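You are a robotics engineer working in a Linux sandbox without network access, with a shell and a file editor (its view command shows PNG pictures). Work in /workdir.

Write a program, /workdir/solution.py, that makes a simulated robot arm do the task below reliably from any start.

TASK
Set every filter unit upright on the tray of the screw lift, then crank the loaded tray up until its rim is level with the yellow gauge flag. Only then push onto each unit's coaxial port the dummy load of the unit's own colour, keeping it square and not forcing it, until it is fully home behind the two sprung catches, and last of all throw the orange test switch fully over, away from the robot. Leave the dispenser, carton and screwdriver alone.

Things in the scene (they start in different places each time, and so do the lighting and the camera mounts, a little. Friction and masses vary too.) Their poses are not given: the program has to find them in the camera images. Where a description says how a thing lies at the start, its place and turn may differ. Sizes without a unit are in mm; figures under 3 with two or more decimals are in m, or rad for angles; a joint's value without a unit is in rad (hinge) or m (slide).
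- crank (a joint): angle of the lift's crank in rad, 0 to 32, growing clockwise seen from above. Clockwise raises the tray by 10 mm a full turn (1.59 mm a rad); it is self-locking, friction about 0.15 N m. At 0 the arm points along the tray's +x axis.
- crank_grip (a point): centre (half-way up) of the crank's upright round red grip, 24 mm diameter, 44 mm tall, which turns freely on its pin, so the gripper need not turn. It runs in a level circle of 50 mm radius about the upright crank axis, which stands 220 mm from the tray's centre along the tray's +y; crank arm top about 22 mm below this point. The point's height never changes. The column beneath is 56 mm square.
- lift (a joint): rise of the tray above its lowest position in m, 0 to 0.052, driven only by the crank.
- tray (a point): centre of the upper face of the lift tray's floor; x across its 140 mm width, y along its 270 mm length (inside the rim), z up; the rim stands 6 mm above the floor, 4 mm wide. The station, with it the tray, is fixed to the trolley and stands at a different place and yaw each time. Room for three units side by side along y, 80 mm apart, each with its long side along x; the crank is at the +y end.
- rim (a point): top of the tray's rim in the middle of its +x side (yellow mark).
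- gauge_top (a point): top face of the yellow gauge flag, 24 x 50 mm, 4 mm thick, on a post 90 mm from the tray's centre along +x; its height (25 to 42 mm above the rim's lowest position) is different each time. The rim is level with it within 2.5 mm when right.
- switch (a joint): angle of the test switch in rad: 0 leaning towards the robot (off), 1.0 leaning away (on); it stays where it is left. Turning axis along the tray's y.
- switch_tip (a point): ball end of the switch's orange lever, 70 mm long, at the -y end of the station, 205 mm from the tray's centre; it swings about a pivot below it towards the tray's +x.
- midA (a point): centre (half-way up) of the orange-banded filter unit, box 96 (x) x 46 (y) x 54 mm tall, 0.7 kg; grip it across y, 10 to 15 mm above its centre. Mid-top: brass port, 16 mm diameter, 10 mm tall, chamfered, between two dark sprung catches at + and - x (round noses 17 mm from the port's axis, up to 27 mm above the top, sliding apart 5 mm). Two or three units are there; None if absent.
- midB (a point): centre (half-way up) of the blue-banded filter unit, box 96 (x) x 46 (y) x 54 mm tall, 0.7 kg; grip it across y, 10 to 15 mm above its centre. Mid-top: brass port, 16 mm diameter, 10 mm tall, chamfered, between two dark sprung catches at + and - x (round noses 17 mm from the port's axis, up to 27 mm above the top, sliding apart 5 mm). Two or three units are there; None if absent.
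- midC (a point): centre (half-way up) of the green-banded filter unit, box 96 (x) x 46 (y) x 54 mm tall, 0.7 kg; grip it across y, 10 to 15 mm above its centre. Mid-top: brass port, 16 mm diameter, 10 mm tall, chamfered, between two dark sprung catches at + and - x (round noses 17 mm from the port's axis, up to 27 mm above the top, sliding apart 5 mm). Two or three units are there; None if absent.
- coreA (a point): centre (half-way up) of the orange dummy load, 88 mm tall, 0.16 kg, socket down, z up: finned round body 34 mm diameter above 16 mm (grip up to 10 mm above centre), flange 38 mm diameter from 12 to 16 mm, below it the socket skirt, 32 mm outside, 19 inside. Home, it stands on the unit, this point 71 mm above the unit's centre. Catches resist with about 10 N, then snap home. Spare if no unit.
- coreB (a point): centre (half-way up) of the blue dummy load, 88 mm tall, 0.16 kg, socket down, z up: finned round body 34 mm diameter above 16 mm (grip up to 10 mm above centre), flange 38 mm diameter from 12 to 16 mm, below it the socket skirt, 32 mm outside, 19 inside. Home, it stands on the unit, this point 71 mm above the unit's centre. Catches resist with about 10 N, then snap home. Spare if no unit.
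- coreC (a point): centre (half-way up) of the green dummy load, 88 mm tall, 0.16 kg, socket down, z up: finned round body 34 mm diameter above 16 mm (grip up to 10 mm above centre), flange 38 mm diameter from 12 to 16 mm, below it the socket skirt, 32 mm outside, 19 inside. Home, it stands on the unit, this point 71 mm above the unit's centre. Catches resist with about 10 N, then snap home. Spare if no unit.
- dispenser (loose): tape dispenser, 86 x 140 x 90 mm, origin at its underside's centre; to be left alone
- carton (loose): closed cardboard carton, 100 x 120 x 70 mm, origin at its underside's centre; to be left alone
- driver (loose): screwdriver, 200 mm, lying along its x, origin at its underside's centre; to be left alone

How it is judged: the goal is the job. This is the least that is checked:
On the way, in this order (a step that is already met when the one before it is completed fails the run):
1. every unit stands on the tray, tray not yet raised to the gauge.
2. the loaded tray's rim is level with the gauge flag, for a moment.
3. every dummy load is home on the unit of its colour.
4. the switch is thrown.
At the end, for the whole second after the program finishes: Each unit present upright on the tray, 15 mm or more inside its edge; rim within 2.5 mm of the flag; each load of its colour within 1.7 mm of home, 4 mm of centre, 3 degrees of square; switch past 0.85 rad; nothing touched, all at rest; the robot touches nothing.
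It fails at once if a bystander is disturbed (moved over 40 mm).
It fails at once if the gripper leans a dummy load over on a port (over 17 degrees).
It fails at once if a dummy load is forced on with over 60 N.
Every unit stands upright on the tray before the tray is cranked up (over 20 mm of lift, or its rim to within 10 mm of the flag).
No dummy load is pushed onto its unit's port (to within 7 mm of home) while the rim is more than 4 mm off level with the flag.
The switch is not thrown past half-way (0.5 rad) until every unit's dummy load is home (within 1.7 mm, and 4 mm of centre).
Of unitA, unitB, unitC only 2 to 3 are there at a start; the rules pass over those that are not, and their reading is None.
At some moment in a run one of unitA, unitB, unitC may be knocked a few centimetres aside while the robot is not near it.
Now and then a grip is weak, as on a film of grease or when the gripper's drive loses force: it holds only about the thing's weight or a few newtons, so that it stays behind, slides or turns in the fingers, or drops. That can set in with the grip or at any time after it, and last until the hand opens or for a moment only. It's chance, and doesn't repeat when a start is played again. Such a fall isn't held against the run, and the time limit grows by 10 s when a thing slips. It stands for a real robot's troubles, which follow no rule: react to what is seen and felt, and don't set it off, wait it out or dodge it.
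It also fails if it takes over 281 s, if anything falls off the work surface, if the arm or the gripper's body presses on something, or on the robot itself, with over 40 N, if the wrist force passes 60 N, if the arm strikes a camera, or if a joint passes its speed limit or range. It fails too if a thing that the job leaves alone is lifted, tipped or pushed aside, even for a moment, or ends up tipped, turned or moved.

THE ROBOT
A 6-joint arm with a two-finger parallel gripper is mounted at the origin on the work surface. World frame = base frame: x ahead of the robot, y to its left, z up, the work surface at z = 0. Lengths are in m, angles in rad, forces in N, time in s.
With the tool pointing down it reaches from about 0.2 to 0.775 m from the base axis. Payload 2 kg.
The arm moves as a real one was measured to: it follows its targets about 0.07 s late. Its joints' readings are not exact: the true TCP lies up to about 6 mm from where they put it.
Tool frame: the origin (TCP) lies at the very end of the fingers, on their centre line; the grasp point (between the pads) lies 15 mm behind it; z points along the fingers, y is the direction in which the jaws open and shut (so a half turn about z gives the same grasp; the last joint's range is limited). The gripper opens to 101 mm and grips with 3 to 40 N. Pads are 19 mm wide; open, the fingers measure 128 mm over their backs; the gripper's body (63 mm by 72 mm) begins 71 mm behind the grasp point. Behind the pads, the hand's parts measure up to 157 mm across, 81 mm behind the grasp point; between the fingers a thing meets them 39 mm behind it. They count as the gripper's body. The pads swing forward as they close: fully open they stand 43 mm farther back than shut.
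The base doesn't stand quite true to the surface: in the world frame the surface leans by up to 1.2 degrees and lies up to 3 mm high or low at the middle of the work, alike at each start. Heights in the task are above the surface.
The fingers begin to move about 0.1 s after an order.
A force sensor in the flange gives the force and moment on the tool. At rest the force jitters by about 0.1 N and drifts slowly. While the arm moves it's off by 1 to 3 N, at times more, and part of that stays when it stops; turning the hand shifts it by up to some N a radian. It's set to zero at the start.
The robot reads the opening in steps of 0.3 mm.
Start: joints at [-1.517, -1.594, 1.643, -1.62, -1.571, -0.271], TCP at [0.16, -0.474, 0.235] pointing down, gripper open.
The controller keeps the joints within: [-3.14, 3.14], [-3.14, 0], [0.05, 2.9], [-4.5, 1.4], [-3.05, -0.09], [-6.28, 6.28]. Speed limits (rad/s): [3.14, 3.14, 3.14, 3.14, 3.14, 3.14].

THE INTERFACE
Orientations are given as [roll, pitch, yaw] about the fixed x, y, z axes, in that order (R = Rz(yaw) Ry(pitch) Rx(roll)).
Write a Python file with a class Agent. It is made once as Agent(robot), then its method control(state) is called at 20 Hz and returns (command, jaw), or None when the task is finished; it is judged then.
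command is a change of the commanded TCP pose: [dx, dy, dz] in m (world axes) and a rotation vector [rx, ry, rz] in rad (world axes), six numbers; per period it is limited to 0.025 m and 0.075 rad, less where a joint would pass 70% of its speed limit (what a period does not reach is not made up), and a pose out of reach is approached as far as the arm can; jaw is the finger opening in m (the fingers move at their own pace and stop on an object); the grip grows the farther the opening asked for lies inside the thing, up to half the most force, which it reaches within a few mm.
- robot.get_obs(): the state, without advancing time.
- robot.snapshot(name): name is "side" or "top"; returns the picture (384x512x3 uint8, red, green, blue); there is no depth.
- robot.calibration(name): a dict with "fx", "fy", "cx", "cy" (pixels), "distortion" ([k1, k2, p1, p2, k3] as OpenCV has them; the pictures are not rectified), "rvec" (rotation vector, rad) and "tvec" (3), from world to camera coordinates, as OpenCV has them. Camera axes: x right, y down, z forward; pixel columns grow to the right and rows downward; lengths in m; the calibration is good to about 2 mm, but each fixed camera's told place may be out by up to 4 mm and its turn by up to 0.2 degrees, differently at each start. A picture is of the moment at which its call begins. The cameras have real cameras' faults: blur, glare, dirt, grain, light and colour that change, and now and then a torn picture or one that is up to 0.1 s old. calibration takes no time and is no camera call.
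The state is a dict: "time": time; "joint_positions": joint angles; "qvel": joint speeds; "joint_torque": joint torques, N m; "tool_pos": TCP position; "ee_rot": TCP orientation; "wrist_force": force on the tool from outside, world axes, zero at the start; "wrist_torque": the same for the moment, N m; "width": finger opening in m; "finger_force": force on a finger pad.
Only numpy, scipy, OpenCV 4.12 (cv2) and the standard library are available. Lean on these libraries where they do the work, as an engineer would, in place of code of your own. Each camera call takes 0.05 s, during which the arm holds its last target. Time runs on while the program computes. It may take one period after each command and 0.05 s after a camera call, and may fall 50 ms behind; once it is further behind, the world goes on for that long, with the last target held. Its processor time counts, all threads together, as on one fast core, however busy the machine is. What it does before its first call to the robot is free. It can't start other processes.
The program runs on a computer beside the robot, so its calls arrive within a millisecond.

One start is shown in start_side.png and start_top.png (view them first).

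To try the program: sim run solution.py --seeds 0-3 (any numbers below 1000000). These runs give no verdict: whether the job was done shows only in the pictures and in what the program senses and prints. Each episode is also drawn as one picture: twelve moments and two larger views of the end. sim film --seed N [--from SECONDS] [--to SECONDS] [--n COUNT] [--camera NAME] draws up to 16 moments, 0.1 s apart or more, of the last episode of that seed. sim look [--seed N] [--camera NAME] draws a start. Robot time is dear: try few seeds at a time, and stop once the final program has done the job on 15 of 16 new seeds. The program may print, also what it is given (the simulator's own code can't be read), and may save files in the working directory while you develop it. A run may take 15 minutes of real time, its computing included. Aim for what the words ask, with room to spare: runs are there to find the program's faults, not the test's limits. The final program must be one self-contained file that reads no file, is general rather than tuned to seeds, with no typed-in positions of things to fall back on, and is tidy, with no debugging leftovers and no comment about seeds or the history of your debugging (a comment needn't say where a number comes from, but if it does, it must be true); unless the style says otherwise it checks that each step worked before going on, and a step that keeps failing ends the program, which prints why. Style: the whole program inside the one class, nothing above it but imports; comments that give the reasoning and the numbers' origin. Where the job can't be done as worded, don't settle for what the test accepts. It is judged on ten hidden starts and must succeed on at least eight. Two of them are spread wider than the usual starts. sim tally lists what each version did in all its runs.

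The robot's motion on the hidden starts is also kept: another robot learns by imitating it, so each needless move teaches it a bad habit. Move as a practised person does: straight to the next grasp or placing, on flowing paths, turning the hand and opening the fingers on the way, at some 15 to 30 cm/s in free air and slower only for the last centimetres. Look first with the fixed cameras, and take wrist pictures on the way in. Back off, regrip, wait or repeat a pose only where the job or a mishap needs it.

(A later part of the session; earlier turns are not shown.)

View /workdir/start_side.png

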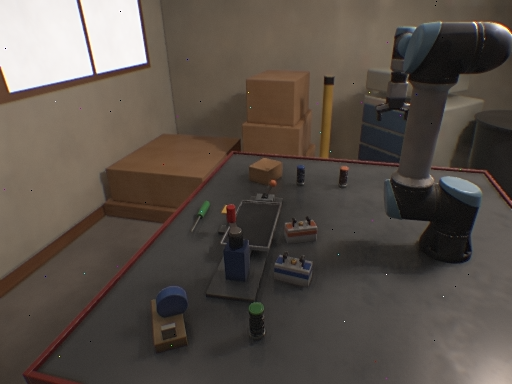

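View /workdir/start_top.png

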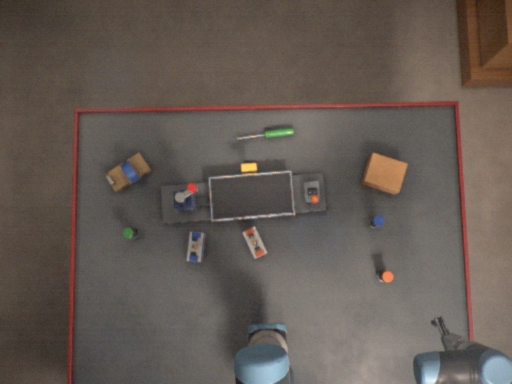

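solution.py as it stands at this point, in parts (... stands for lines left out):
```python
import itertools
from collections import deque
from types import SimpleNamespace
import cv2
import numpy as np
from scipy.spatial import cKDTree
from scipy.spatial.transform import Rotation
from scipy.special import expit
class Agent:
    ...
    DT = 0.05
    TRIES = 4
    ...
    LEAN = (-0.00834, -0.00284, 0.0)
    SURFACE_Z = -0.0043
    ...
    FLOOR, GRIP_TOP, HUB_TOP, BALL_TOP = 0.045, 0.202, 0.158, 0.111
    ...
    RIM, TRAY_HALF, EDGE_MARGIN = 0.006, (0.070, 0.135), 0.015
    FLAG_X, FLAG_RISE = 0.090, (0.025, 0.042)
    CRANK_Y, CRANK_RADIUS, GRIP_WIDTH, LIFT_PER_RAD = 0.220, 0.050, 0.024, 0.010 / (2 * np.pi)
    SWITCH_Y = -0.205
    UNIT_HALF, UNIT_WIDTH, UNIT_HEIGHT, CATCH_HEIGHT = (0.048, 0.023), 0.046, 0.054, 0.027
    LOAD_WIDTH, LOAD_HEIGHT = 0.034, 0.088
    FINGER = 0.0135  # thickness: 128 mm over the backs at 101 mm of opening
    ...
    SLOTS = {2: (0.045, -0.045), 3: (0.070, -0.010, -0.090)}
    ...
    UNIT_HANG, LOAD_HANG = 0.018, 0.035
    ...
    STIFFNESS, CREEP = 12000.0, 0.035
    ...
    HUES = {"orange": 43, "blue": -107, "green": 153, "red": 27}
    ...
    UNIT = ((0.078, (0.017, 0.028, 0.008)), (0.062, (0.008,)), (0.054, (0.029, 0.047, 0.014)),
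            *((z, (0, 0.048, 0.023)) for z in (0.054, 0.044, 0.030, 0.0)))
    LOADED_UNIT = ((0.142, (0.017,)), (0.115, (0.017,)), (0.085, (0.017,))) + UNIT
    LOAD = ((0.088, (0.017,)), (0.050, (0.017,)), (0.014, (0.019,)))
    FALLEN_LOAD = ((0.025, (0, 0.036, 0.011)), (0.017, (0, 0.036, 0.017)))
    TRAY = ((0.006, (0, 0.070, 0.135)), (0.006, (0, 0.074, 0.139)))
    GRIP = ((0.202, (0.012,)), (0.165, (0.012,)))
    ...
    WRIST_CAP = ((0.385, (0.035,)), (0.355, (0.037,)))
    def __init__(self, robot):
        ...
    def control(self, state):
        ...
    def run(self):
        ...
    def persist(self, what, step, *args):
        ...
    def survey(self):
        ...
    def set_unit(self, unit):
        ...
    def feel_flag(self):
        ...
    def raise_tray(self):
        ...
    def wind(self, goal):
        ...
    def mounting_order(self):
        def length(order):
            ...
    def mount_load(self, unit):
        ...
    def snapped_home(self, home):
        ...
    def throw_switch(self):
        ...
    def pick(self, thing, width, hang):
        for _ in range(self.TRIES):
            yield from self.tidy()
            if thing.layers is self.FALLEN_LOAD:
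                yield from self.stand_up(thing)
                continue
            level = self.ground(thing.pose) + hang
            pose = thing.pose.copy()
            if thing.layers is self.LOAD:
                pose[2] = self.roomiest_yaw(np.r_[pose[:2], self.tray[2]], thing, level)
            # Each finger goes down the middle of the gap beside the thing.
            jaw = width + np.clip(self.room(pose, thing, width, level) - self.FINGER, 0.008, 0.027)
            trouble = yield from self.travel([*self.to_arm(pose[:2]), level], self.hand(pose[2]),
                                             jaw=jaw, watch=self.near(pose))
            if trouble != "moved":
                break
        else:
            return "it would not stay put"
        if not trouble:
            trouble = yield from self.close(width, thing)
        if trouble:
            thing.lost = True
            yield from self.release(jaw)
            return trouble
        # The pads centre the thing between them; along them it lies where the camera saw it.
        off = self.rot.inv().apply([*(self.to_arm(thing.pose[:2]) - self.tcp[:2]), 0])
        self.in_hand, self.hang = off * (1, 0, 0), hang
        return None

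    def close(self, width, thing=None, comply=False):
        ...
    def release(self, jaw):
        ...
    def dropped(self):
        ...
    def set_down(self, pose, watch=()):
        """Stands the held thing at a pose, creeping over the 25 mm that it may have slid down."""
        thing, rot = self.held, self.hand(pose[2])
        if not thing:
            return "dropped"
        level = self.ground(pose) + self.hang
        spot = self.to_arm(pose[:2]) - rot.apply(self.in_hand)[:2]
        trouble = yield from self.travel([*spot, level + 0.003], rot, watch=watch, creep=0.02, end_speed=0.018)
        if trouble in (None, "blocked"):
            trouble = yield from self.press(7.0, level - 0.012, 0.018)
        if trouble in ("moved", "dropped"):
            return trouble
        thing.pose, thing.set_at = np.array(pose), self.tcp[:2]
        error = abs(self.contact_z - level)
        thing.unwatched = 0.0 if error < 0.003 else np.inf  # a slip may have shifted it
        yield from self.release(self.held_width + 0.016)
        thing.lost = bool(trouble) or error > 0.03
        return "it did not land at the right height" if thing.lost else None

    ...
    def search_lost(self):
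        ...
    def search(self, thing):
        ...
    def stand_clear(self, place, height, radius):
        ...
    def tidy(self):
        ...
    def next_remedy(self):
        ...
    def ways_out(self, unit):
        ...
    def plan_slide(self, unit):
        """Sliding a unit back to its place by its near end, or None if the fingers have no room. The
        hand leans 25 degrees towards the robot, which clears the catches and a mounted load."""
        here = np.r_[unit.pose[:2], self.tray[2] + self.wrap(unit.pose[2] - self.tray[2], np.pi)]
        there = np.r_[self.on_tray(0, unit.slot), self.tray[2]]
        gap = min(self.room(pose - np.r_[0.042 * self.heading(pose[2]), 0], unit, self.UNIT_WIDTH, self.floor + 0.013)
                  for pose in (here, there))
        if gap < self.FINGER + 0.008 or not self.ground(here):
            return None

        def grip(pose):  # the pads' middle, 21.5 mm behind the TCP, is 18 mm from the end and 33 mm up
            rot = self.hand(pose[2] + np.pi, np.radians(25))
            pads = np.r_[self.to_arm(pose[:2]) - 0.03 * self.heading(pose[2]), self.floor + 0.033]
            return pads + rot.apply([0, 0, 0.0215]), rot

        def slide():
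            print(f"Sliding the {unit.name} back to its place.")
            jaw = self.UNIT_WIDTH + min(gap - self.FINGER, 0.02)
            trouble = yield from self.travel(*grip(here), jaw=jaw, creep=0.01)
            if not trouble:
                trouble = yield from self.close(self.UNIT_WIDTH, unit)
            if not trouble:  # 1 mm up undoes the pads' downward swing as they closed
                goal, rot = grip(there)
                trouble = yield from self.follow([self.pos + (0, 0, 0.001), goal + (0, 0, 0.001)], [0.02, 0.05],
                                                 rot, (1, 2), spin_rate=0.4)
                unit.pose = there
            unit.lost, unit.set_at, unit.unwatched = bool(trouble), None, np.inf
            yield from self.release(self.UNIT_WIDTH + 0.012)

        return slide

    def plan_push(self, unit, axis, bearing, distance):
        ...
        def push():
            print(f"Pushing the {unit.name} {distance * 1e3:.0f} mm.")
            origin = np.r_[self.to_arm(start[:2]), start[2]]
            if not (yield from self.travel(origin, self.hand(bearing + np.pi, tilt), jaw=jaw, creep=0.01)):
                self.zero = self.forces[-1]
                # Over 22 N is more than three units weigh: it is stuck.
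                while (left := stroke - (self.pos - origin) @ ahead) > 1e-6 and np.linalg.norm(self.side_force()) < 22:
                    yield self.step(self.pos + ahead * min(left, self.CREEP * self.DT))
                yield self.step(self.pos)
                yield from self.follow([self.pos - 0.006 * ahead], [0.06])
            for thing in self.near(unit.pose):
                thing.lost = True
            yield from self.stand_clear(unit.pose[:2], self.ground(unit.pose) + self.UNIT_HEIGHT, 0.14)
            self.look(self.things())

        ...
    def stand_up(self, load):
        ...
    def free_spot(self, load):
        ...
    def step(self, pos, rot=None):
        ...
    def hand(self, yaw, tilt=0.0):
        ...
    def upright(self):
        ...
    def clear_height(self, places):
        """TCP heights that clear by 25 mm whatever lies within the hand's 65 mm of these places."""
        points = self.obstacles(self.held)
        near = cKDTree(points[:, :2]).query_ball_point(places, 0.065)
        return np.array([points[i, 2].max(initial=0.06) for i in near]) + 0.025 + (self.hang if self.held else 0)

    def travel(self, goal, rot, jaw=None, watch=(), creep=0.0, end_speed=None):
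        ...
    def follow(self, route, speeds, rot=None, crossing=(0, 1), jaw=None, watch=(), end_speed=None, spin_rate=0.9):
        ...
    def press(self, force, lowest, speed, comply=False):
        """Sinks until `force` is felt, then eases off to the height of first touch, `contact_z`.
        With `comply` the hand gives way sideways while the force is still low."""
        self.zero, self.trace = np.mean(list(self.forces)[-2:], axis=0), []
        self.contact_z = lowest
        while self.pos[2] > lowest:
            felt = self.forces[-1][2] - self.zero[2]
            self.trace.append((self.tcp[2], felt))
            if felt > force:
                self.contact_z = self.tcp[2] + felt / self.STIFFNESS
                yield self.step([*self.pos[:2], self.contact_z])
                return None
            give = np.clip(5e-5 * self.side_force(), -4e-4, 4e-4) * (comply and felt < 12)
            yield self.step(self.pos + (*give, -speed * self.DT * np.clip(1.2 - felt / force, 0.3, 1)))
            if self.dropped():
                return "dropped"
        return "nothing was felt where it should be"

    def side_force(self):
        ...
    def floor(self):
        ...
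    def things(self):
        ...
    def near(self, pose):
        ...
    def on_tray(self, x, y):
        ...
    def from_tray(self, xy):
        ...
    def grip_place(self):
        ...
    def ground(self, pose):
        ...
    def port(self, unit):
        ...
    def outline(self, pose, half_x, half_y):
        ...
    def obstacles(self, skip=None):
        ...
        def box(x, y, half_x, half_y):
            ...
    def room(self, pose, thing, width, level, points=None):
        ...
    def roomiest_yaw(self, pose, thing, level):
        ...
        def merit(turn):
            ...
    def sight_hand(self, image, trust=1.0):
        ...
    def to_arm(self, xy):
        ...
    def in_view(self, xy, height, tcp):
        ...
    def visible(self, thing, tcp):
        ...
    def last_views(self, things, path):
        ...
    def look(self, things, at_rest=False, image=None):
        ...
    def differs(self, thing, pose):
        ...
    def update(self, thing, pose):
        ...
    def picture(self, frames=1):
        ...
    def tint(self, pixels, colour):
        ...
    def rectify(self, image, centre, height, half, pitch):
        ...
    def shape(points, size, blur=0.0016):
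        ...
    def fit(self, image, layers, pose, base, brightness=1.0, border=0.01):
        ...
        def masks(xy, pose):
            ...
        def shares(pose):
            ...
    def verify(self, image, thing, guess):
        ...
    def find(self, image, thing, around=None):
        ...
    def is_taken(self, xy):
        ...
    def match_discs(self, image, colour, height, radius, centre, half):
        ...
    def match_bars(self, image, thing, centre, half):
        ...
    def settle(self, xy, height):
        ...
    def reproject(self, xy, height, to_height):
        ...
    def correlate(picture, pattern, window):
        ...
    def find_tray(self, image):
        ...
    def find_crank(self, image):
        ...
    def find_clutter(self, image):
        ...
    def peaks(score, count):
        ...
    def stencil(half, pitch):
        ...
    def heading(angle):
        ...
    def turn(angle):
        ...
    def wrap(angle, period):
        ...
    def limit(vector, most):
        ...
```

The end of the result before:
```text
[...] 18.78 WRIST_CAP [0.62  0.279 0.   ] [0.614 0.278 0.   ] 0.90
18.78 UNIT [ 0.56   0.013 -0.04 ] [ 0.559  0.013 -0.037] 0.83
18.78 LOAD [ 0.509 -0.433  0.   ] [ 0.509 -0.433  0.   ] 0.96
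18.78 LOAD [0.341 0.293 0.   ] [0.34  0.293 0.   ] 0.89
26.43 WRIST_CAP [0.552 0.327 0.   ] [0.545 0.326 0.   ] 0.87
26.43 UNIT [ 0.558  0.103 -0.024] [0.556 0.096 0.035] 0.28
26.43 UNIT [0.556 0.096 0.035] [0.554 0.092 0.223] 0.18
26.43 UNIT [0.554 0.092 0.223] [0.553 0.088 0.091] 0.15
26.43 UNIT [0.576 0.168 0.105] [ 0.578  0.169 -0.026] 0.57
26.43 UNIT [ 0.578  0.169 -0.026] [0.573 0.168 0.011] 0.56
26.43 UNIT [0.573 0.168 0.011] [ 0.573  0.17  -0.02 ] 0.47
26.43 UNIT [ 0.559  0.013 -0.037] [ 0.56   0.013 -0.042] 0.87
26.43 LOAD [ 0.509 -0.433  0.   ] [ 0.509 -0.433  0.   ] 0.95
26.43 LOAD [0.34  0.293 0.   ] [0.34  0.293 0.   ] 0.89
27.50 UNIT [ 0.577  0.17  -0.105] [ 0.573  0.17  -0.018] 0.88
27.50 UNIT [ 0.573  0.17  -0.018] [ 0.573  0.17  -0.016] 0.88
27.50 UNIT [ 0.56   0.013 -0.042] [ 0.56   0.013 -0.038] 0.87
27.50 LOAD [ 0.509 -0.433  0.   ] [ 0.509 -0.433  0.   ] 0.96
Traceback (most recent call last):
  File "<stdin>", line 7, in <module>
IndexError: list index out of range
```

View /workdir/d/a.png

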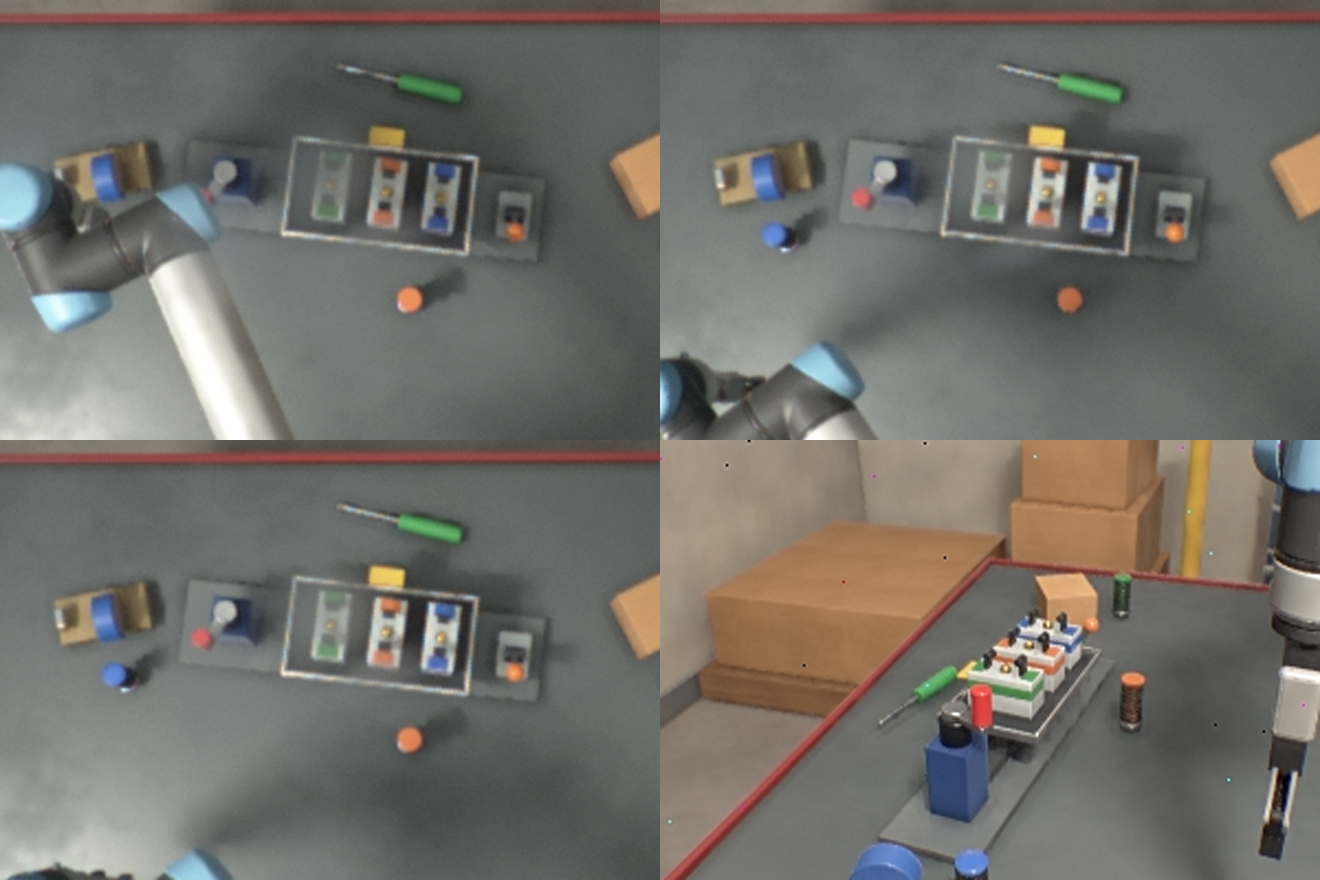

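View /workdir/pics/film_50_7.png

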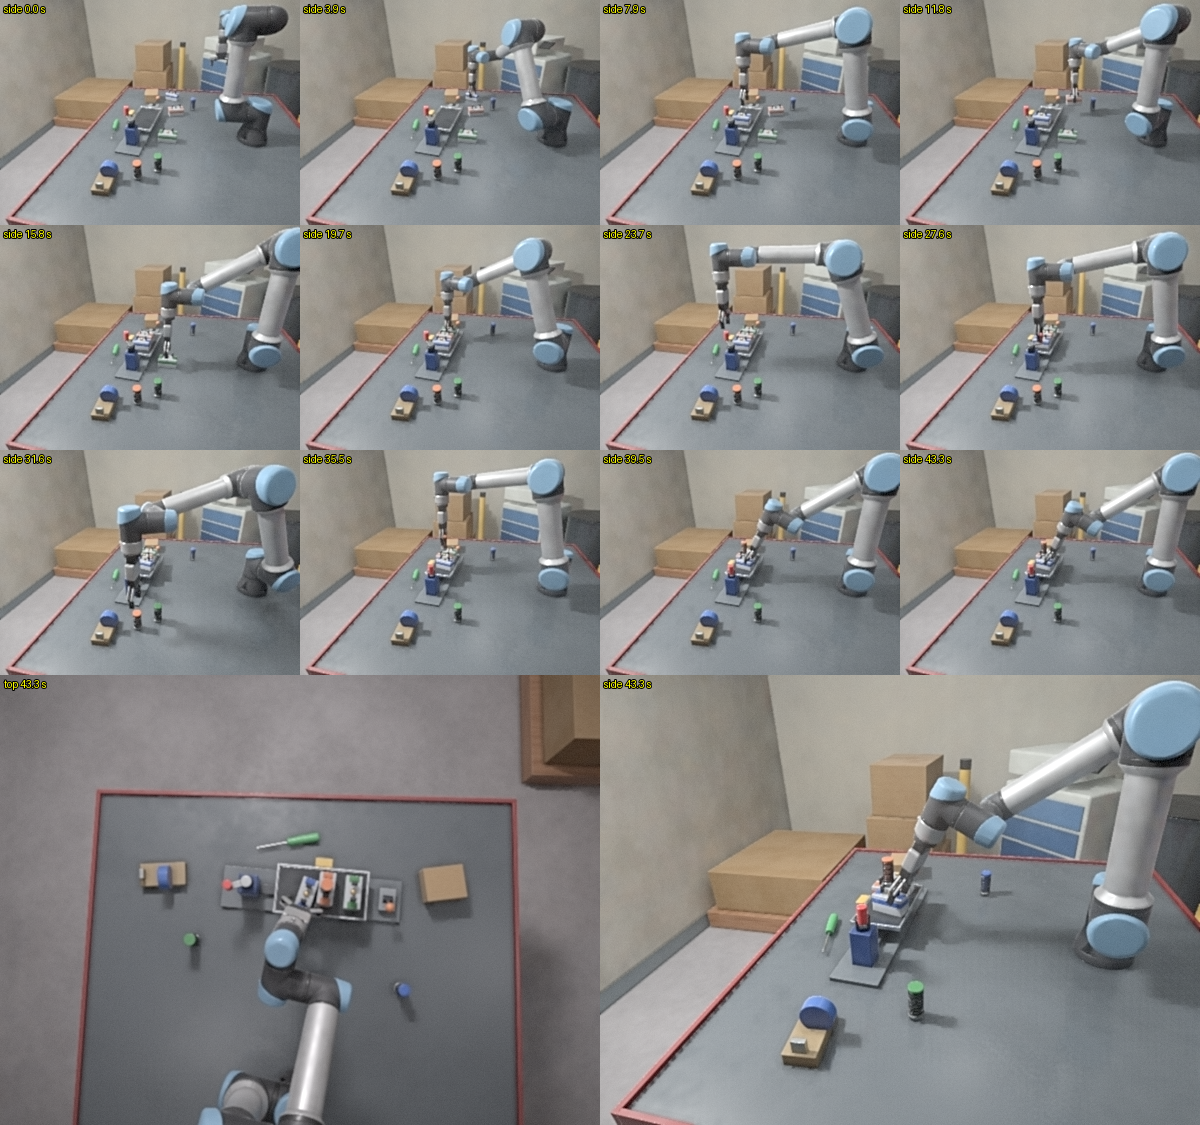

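```bash
cd /workdir; cat > v.py <<'E'
import pickle,glob,numpy as np
np.set_printoptions(precision=1,suppress=True,linewidth=200)
D=[]
for f in glob.glob('d/r*.pkl'):
    L=pickle.load(open(f,'rb'))['log'];tags=[l['tag'] for l in L];i=0
    while i<len(L):
        if tags[i].endswith('pick/close'): pk=L[i]
        if tags[i]=='mount_load/press':
            j=i
            while j<len(L) and tags[j]==tags[i]:j+=1
            S=L[i:j];end=S[-1]['tcp'][2];M=[l for l in S if .004<l['tcp'][2]-end<.009]
            if len(S)>20 and M:
                m=np.mean([l['wrist_torque'] for l in M],0)-np.mean([l['wrist_torque'] for l in S[1:4]],0)
                d=(M[-1]['tcp']-S[2]['tcp'])[:2]*1e3;D.append(np.r_[pk['tcp'][:2]*1e3,d,-m[1]/.3,m[0]/.3,np.degrees(pk['ee_rot'][2]-S[0]['ee_rot'][2])])
            i=j
        i+=1
D=np.array(D);D=D[np.argsort(D[:,0])];print(D)
A=np.c_[np.ones(len(D)),(D[:,0]-450)/100,D[:,1]/100]
for c in (2,3,4,5):
    b=np.linalg.lstsq(A,D[:,c],rcond=None)[0];print(c,[round(x,2) for x in b],np.std(D[:,c]-A@b).round(2),np.std(D[:,c]).round(2))
E
python3 v.py; python3 - <<'E'
exec(open('ed.py').read())
R('''        gap = min(self.room(pose - np.r_[0.042 * self.heading(pose[2]), 0], unit, self.UNIT_WIDTH, self.floor + 0.013)
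                  for pose in (here, there))
''','''        gap = min(self.room(pose - np.r_[back * self.heading(pose[2]), 0], unit, self.UNIT_WIDTH, self.floor + 0.013)
                  for pose in (here, there) for back in (0.025, 0.045))
''')
R("self.travel(*grip(here), jaw=jaw, creep=0.01)","self.travel(*grip(here), jaw=jaw, creep=0.04)")
R("tilt), jaw=jaw, creep=0.01)","tilt), jaw=jaw, creep=0.04)")
R('''            jaw = width + np.clip(self.room(pose, thing, width, level) - self.FINGER, 0.008, 0.027)
            trouble = yield from self.travel([*self.to_arm(pose[:2]), level], self.hand(pose[2]),
                                             jaw=jaw, watch=self.near(pose))
''','''            spare = self.room(pose, thing, width, level) - self.FINGER
            jaw = width + np.clip(spare, 0.008, 0.027)
            trouble = yield from self.travel([*self.to_arm(pose[:2]), level], self.hand(pose[2]), jaw=jaw,
                                             watch=self.near(pose), creep=0.04 * (spare < 0.012))
''')
R("0.0 if error < 0.003 else np.inf","0.0 if error < 0.005 else np.inf")
R("np.clip(5e-5 * self.side_force()","np.clip(9e-5 * self.side_force()")
W()
E
```

```text
[[ 318.   333.2   -0.4    0.1   -0.8    0.1   -0. ]
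 [ 346.8  294.2   -0.3    0.1   -0.5   -0.     0.9]
 [ 374.4  209.8    0.1   -0.    -0.1    0.    -0.1]
 [ 400.6 -171.3   -0.9    0.3   -1.3    0.1    1.2]
 [ 410.8  240.5    0.1   -0.1   -0.1    0.     0.3]
 [ 446.3  300.2   -0.2    0.1   -0.5   -0.1    0.3]
 [ 448.4 -374.8   -0.3   -0.1   -0.7   -0.    -0.4]
 [ 465.9  485.5    1.1   -0.     1.    -0.     0.8]
 [ 478.3  -11.     0.5   -0.     0.6   -0.    -0.2]
 [ 478.4    2.9    0.6    0.     0.9    0.     1.2]
 [ 490.8 -212.4    1.1    0.     1.5    0.     0.3]
 [ 493.9  409.4   -0.3    0.    -0.6   -0.1    0.7]
 [ 512.  -432.3   -1.     0.3   -1.9    0.    -0.2]
 [ 533.1  391.2   -0.2    0.1   -0.4    0.     1.9]
 [ 544.2 -398.6    0.6    0.     0.4    0.8    1. ]
 [ 544.7 -429.7   -1.2    0.3   -2.     0.     0.1]
 [ 553.5 -450.5   -1.     0.    -2.3   -0.     0.1]
 [ 564.  -435.     0.1    0.    -0.    -0.     0.8]
 [ 576.9  425.8   -0.     0.1   -0.3   -0.     1.1]]
2 [np.float64(-0.12), np.float64(0.12), np.float64(0.07)] 0.62 0.66
3 [np.float64(0.07), np.float64(-0.0), np.float64(-0.01)] 0.11 0.11
4 [np.float64(-0.41), np.float64(0.1), np.float64(0.11)] 0.93 0.99
5 [np.float64(0.05), np.float64(0.01), np.float64(-0.02)] 0.19 0.19
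```

```bash
cd /workdir; cat > inj.py <<'E'

Dev = Agent
class Agent(Dev):
    done = None
    def control(s, st):
        out = Dev.control(s, st)
        if out is None: return None
        if s.done is None: s.done = {}; s.until = 0
        tag = s.log[-1]['tag']; k = None
        if s.held and 'travel' in tag and np.linalg.norm(s.tcp[:2] - s.held.pose[:2]) > .04 and s.held.layers is not s.FALLEN_LOAD: k = s.held.name[-4:]
        if 'wind' in tag and s.crank > 8: k = 'crank'
        if k and k not in s.done: s.done[k] = 1; s.until = s.t + .2; print('%.1f INJECT' % s.t, k)
        return (out[0], s.jaw + .03) if s.t < s.until else out
E
cat solution.py tail.py inj.py > dev.py; sim run dev.py --seeds 1,2,5,7
```

```text
seed 1: ran (11.94 s, 1.74 s of it while the program computed)
  peaks (forces smoothed over 0.04 s; joint_speed as a share of its limit): {'wrist_N': 10.08, 'joint_speed': 0.25}
  printed:
    5.3 INJECT unit
    6.0 set e -64.6 dropped
    While setting the blue unit on the tray: dropped.
    6.0 search blue unit
    Stopped: the blue unit is nowhere to be seen in a state to be picked up.
    key 876562 flag 93.0 [[-182.0, 181.0, -11.0], [-184.0, 19.0, -19.0]]
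seed 2: ran (11.39 s, 2.14 s of it while the program computed)
  peaks (forces smoothed over 0.04 s; joint_speed as a share of its limit): {'wrist_N': 10.67, 'joint_speed': 0.23}
  printed:
    4.8 INJECT unit
    5.5 set e -65.1 dropped
    While setting the orange unit on the tray: dropped.
    5.5 search orange unit
    Stopped: the orange unit is nowhere to be seen in a state to be picked up.
    key 248562 flag 93.0 [[-99.0, -458.0, 16.0], [-152.0, -343.0, 7.0], [-149.0, 290.0, 30.0]]
seed 5: ran (10.57 s, 1.67 s of it while the program computed)
  peaks (forces smoothed over 0.04 s; joint_speed as a share of its limit): {'wrist_N': 12.6, 'joint_speed': 0.28}
  printed:
    4.4 INJECT unit
    5.1 set e -65.1 dropped
    While setting the blue unit on the tray: dropped.
    5.1 search blue unit
    Stopped: the blue unit is nowhere to be seen in a state to be picked up.
    key 525806 flag 93.0 [[-252.0, 259.0, 3.0], [-233.0, -393.0, -10.0], [-179.0, -78.0, 24.0]]
seed 7: ran (77.17 s, 1.47 s of it while the program computed)
  peaks (forces smoothed over 0.04 s; joint_speed as a share of its limit): {'wrist_N': 25.48, 'joint_speed': 0.35}
  printed:
    4.6 INJECT unit
    5.3 set e -64.2 dropped
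    While setting the blue unit on the tray: dropped.
    5.3 search blue unit
    5.9 tray frame [ -69. -299.] -13
    The blue unit has moved 119 mm.
    31.5 INJECT crank
    While cranking the tray up: the grip slipped out of the fingers.
    41.0 tray frame [-18.  48.] -10
    The blue unit has moved 25 mm.
    42.2 INJECT load
    While mounting the orange load: dropped.
    43.0 search orange load
    43.8 tray frame [-83. 348.] 4
    The orange load has moved 97 mm.
    Pushing the blue unit 18 mm.
    49.3 tray frame [-0. 52.] -5
    The blue unit has moved 19 mm.
    55.6 mount e 0.5 peak 6.7 dip -0.9 True
    63.5 mount e 1.3 peak 16.5 dip -0.3 True
    71.7 mount e 0.2 peak 13.2 dip -0.3 True
    Finished.
    key 163826 flag 76.0 [[2.0, -11.0, -2.0], [0.0, 52.0, -5.0], [0.0, -91.0, -1.0]]
seed 1 drawn, picture: /workdir/pics/film_54_1.png
seed 2 drawn, picture: /workdir/pics/film_54_2.png
seed 5 drawn, picture: /workdir/pics/film_54_5.png
seed 7 drawn, picture: /workdir/pics/film_54_7.png
4 run
```

```bash
cd /workdir; python3 - <<'E'
import pickle,cv2,numpy as np,shutil
r=[]
for k in ('876562','248562','525806'):
    shutil.copy(f'/workdir/d/r{k}.pkl',f'/workdir/d/fu{k}.pkl')
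    o=pickle.load(open(f'/workdir/d/r{k}.pkl','rb'))
    r.append(np.hstack([cv2.resize(o['end']['top'][130:300,180:440,::-1],None,fx=3.3,fy=3.3,interpolation=cv2.INTER_CUBIC),cv2.resize(o['end']['side'][130:300,160:420,::-1],None,fx=3.3,fy=3.3,interpolation=cv2.INTER_CUBIC)]))
cv2.imwrite('/workdir/d/a.png',np.vstack(r))
E
```

View /workdir/d/a.png

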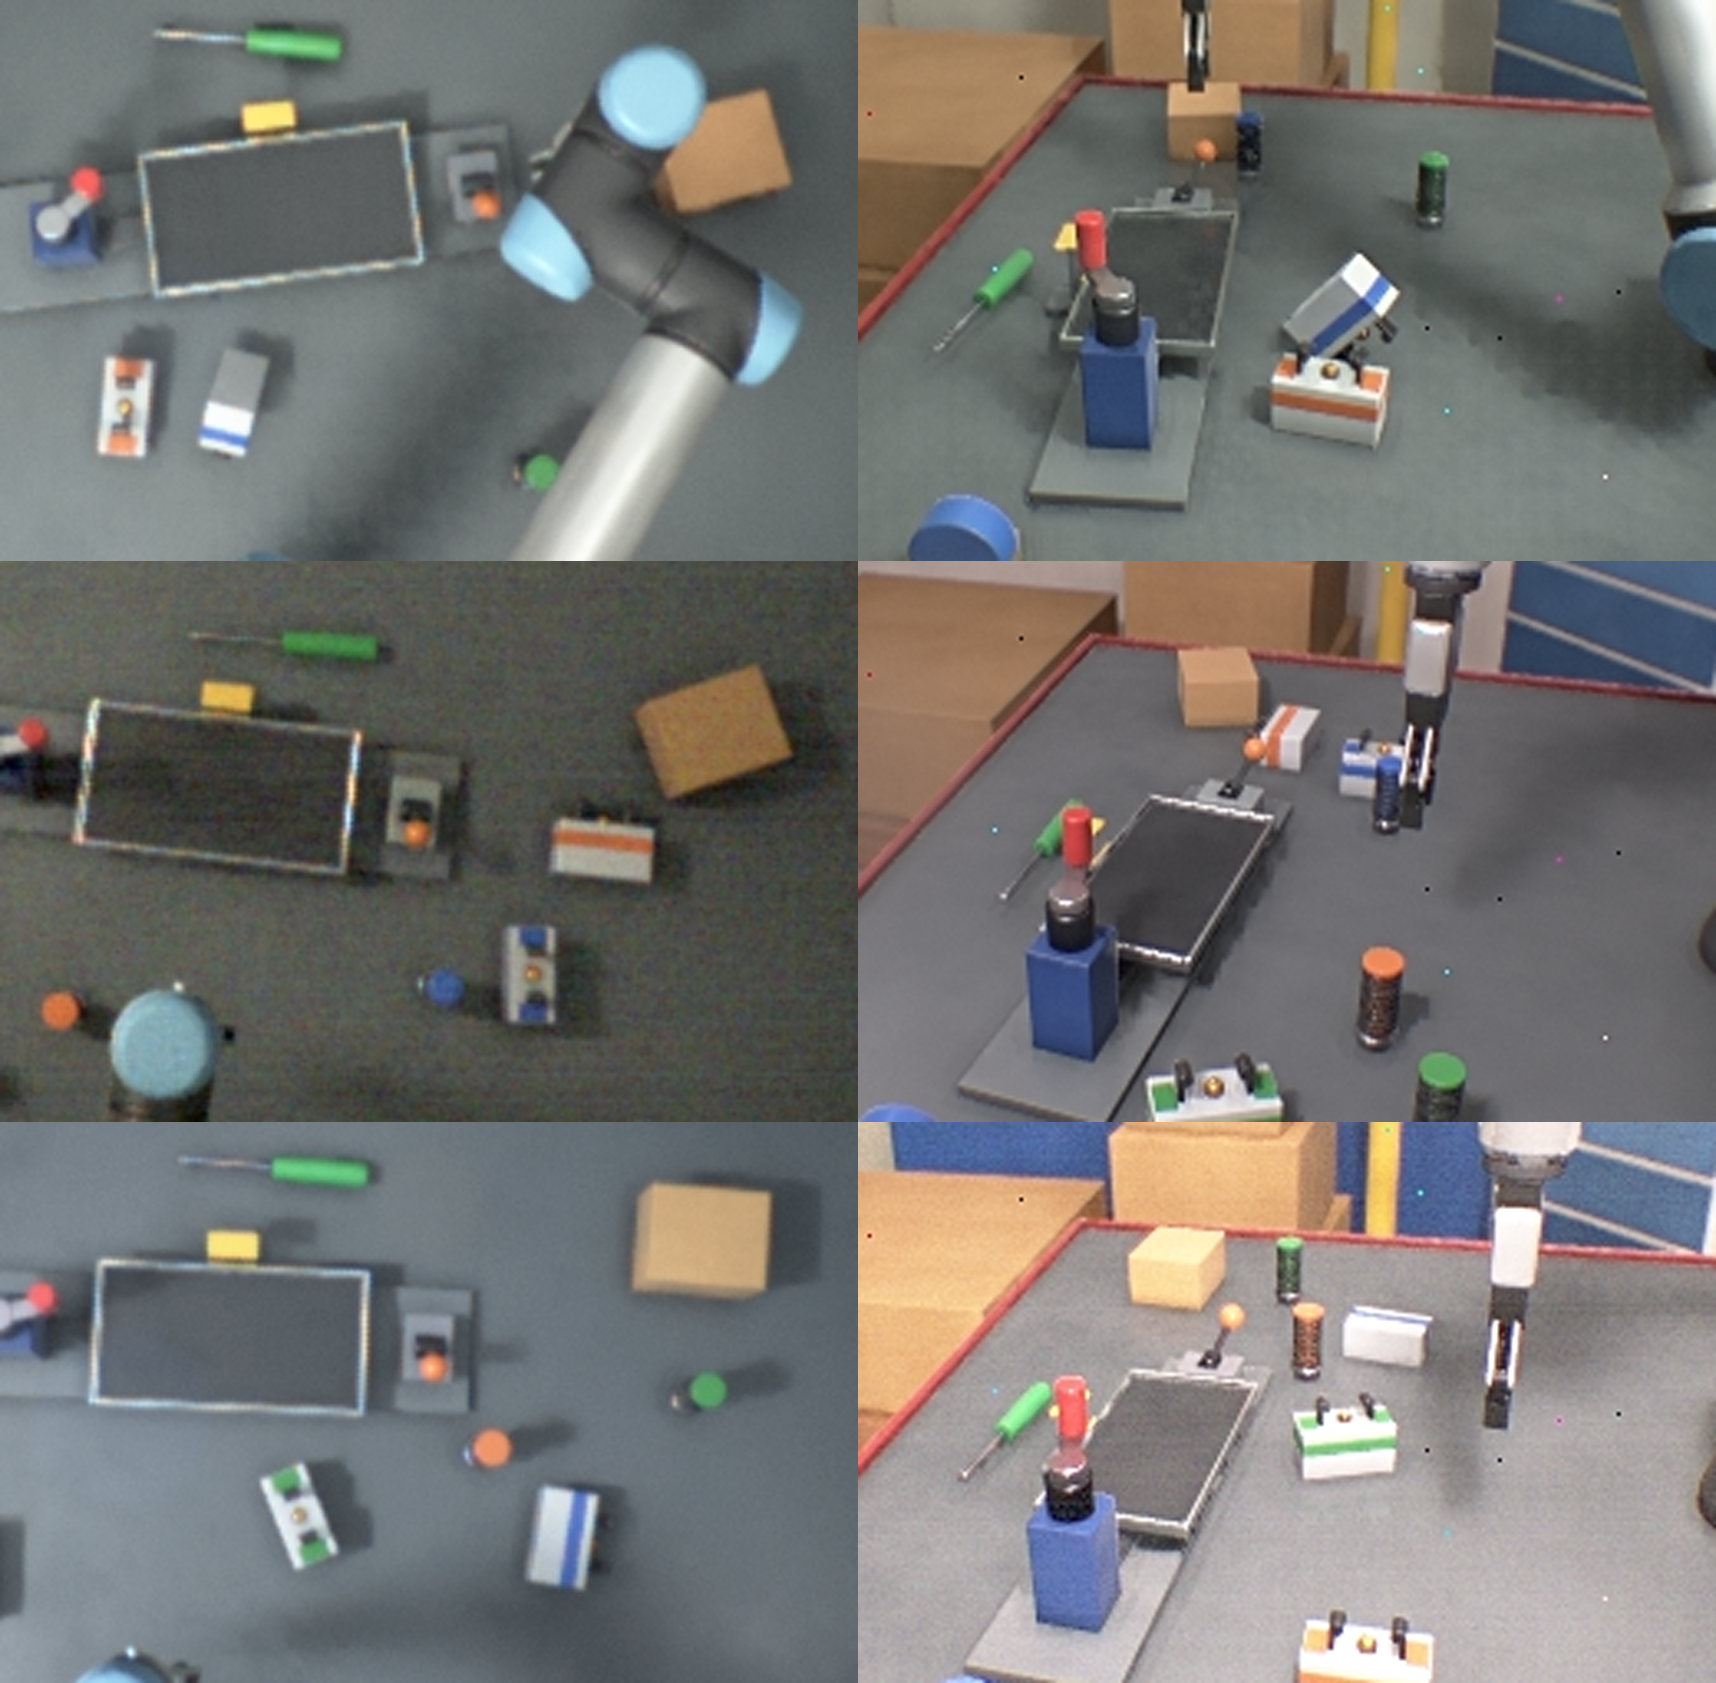

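```bash
cd /workdir; sed -i "s/s.done = {}; s.until/s.done = {'unit': 1, 'crank': 1}; s.until/" inj.py; sed -i 's/max(initial=0.06) for i in near/max(initial=0.04) for i in near/' solution.py; cat solution.py tail.py inj.py > dev.py; sim run dev.py --seeds 1,2,4,5
```

```text
seed 1: ran (67.88 s, 1.63 s of it while the program computed)
  peaks (forces smoothed over 0.04 s; joint_speed as a share of its limit): {'wrist_N': 23.68, 'joint_speed': 0.48}
  printed:
    27.1 INJECT load
    While mounting the orange load: dropped.
    27.8 search orange load
    30.1 tray frame [-42. 331.] -84
    The orange load has moved 158 mm.
    Standing the orange load up.
    40.8 search orange load
    43.2 tray frame [-200.  161.] -6
    The orange load has moved 23 mm.
    43.2 tray frame [-16. 101.] 14
    The blue unit has moved 57 mm.
    Sliding the blue unit back to its place.
    54.5 mount e 1.0 peak 8.4 dip 0.4 True
    62.0 mount e 1.0 peak 7.3 dip 0.5 True
    Finished.
    key 876562 flag 90.5 [[-0.0, -45.0, 0.0], [-1.0, 47.0, 1.0]]
seed 2: ran (50.21 s, 1.71 s of it while the program computed)
  peaks (forces smoothed over 0.04 s; joint_speed as a share of its limit): {'wrist_N': 36.32, 'joint_speed': 0.36}
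  printed:
    20.9 set e 2.2 None
    35.0 INJECT load
    While mounting the orange load: dropped.
    35.8 search orange load
    36.5 tray frame [ 88. -11.] 6
    The orange load has moved 360 mm.
    While mounting the orange load: blocked.
    40.0 search orange load
    41.7 tray frame [-92.  96.] 6
    The orange load has moved 209 mm.
    While mounting the orange load: blocked.
    44.3 search orange load
    While mounting the orange load: blocked.
    Stopped: mounting the orange load failed 4 times.
    key 248562 flag 80.1 [[0.0, 70.0, -1.0], [1.0, -11.0, -1.0], [-0.0, -92.0, -1.0]]
seed 4: ran (85.49 s, 2.19 s of it while the program computed)
  peaks (forces smoothed over 0.04 s; joint_speed as a share of its limit): {'wrist_N': 25.48, 'joint_speed': 0.47}
  printed:
    12.3 set e 1.6 None
    16.9 set e 1.6 dropped
    While setting the orange unit on the tray: dropped.
    16.9 search orange unit
    25.0 set e 2.2 None
    40.4 INJECT load
    While mounting the orange load: dropped.
    41.1 search orange load
    43.2 tray frame [-157.  128.] -59
    The orange load has moved 169 mm.
    Standing the orange load up.
    53.3 search orange load
    55.6 tray frame [-238.  177.] 6
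    The orange load has moved 19 mm.
    61.6 mount e 0.6 peak 9.3 dip -0.7 True
    While mounting the green load: dropped.
    65.4 search green load
    73.2 mount e 0.6 peak 7.8 dip -0.5 True
    79.7 mount e 1.1 peak 7.8 dip 0.8 True
    Finished.
    key 171528 flag 91.1 [[-1.0, -90.0, -1.0], [-1.0, -10.0, -1.0], [1.0, 69.0, -1.0]]
seed 5: ran (105.67 s, 1.72 s of it while the program computed)
  peaks (forces smoothed over 0.04 s; joint_speed as a share of its limit): {'wrist_N': 25.26, 'joint_speed': 0.31}
  printed:
    20.1 set e 1.9 None
    34.5 INJECT load
    While mounting the blue load: dropped.
    35.3 search blue load
    36.1 tray frame [ 11. 422.] 3
    The blue load has moved 180 mm.
    44.3 mount e 43.7 peak 23.6 dip 16.3 False
    48.1 set e 19.7 None
    While mounting the blue load: it did not snap home.
    48.1 search blue unit
    53.8 mount e 29.8 peak 0.0 dip 0.2 False
    While mounting the blue load: it did not snap home.
    57.8 search blue unit
    57.9 tray frame [ 18. -48.] -1
    The green unit has moved 42 mm.
    Pushing the green unit 18 mm.
    65.3 tray frame [  8. -48.] -2
    The green unit has moved 10 mm.
    65.3 tray frame [-34. 416.] 3
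    The blue load has moved 45 mm.
    Pushing the green unit 8 mm.
    Pushing the green unit 8 mm.
    Pushing the green unit 8 mm.
    Pushing the green unit 8 mm.
    Pushing the green unit 8 mm.
    100.0 mount e 31.2 peak 0.0 dip -0.7 False
    104.2 set e 5.2 None
    While mounting the blue load: it did not snap home.
    Stopped: mounting the blue load failed 4 times.
    key 525806 flag 84.0 [[-1.0, -93.0, -2.0], [-0.0, 69.0, -1.0], [8.0, -48.0, -1.0]]
seed 1 drawn, picture: /workdir/pics/film_58_1.png
seed 2 drawn, picture: /workdir/pics/film_58_2.png
seed 4 drawn, picture: /workdir/pics/film_58_4.png
seed 5 drawn, picture: /workdir/pics/film_58_5.png
4 run
```

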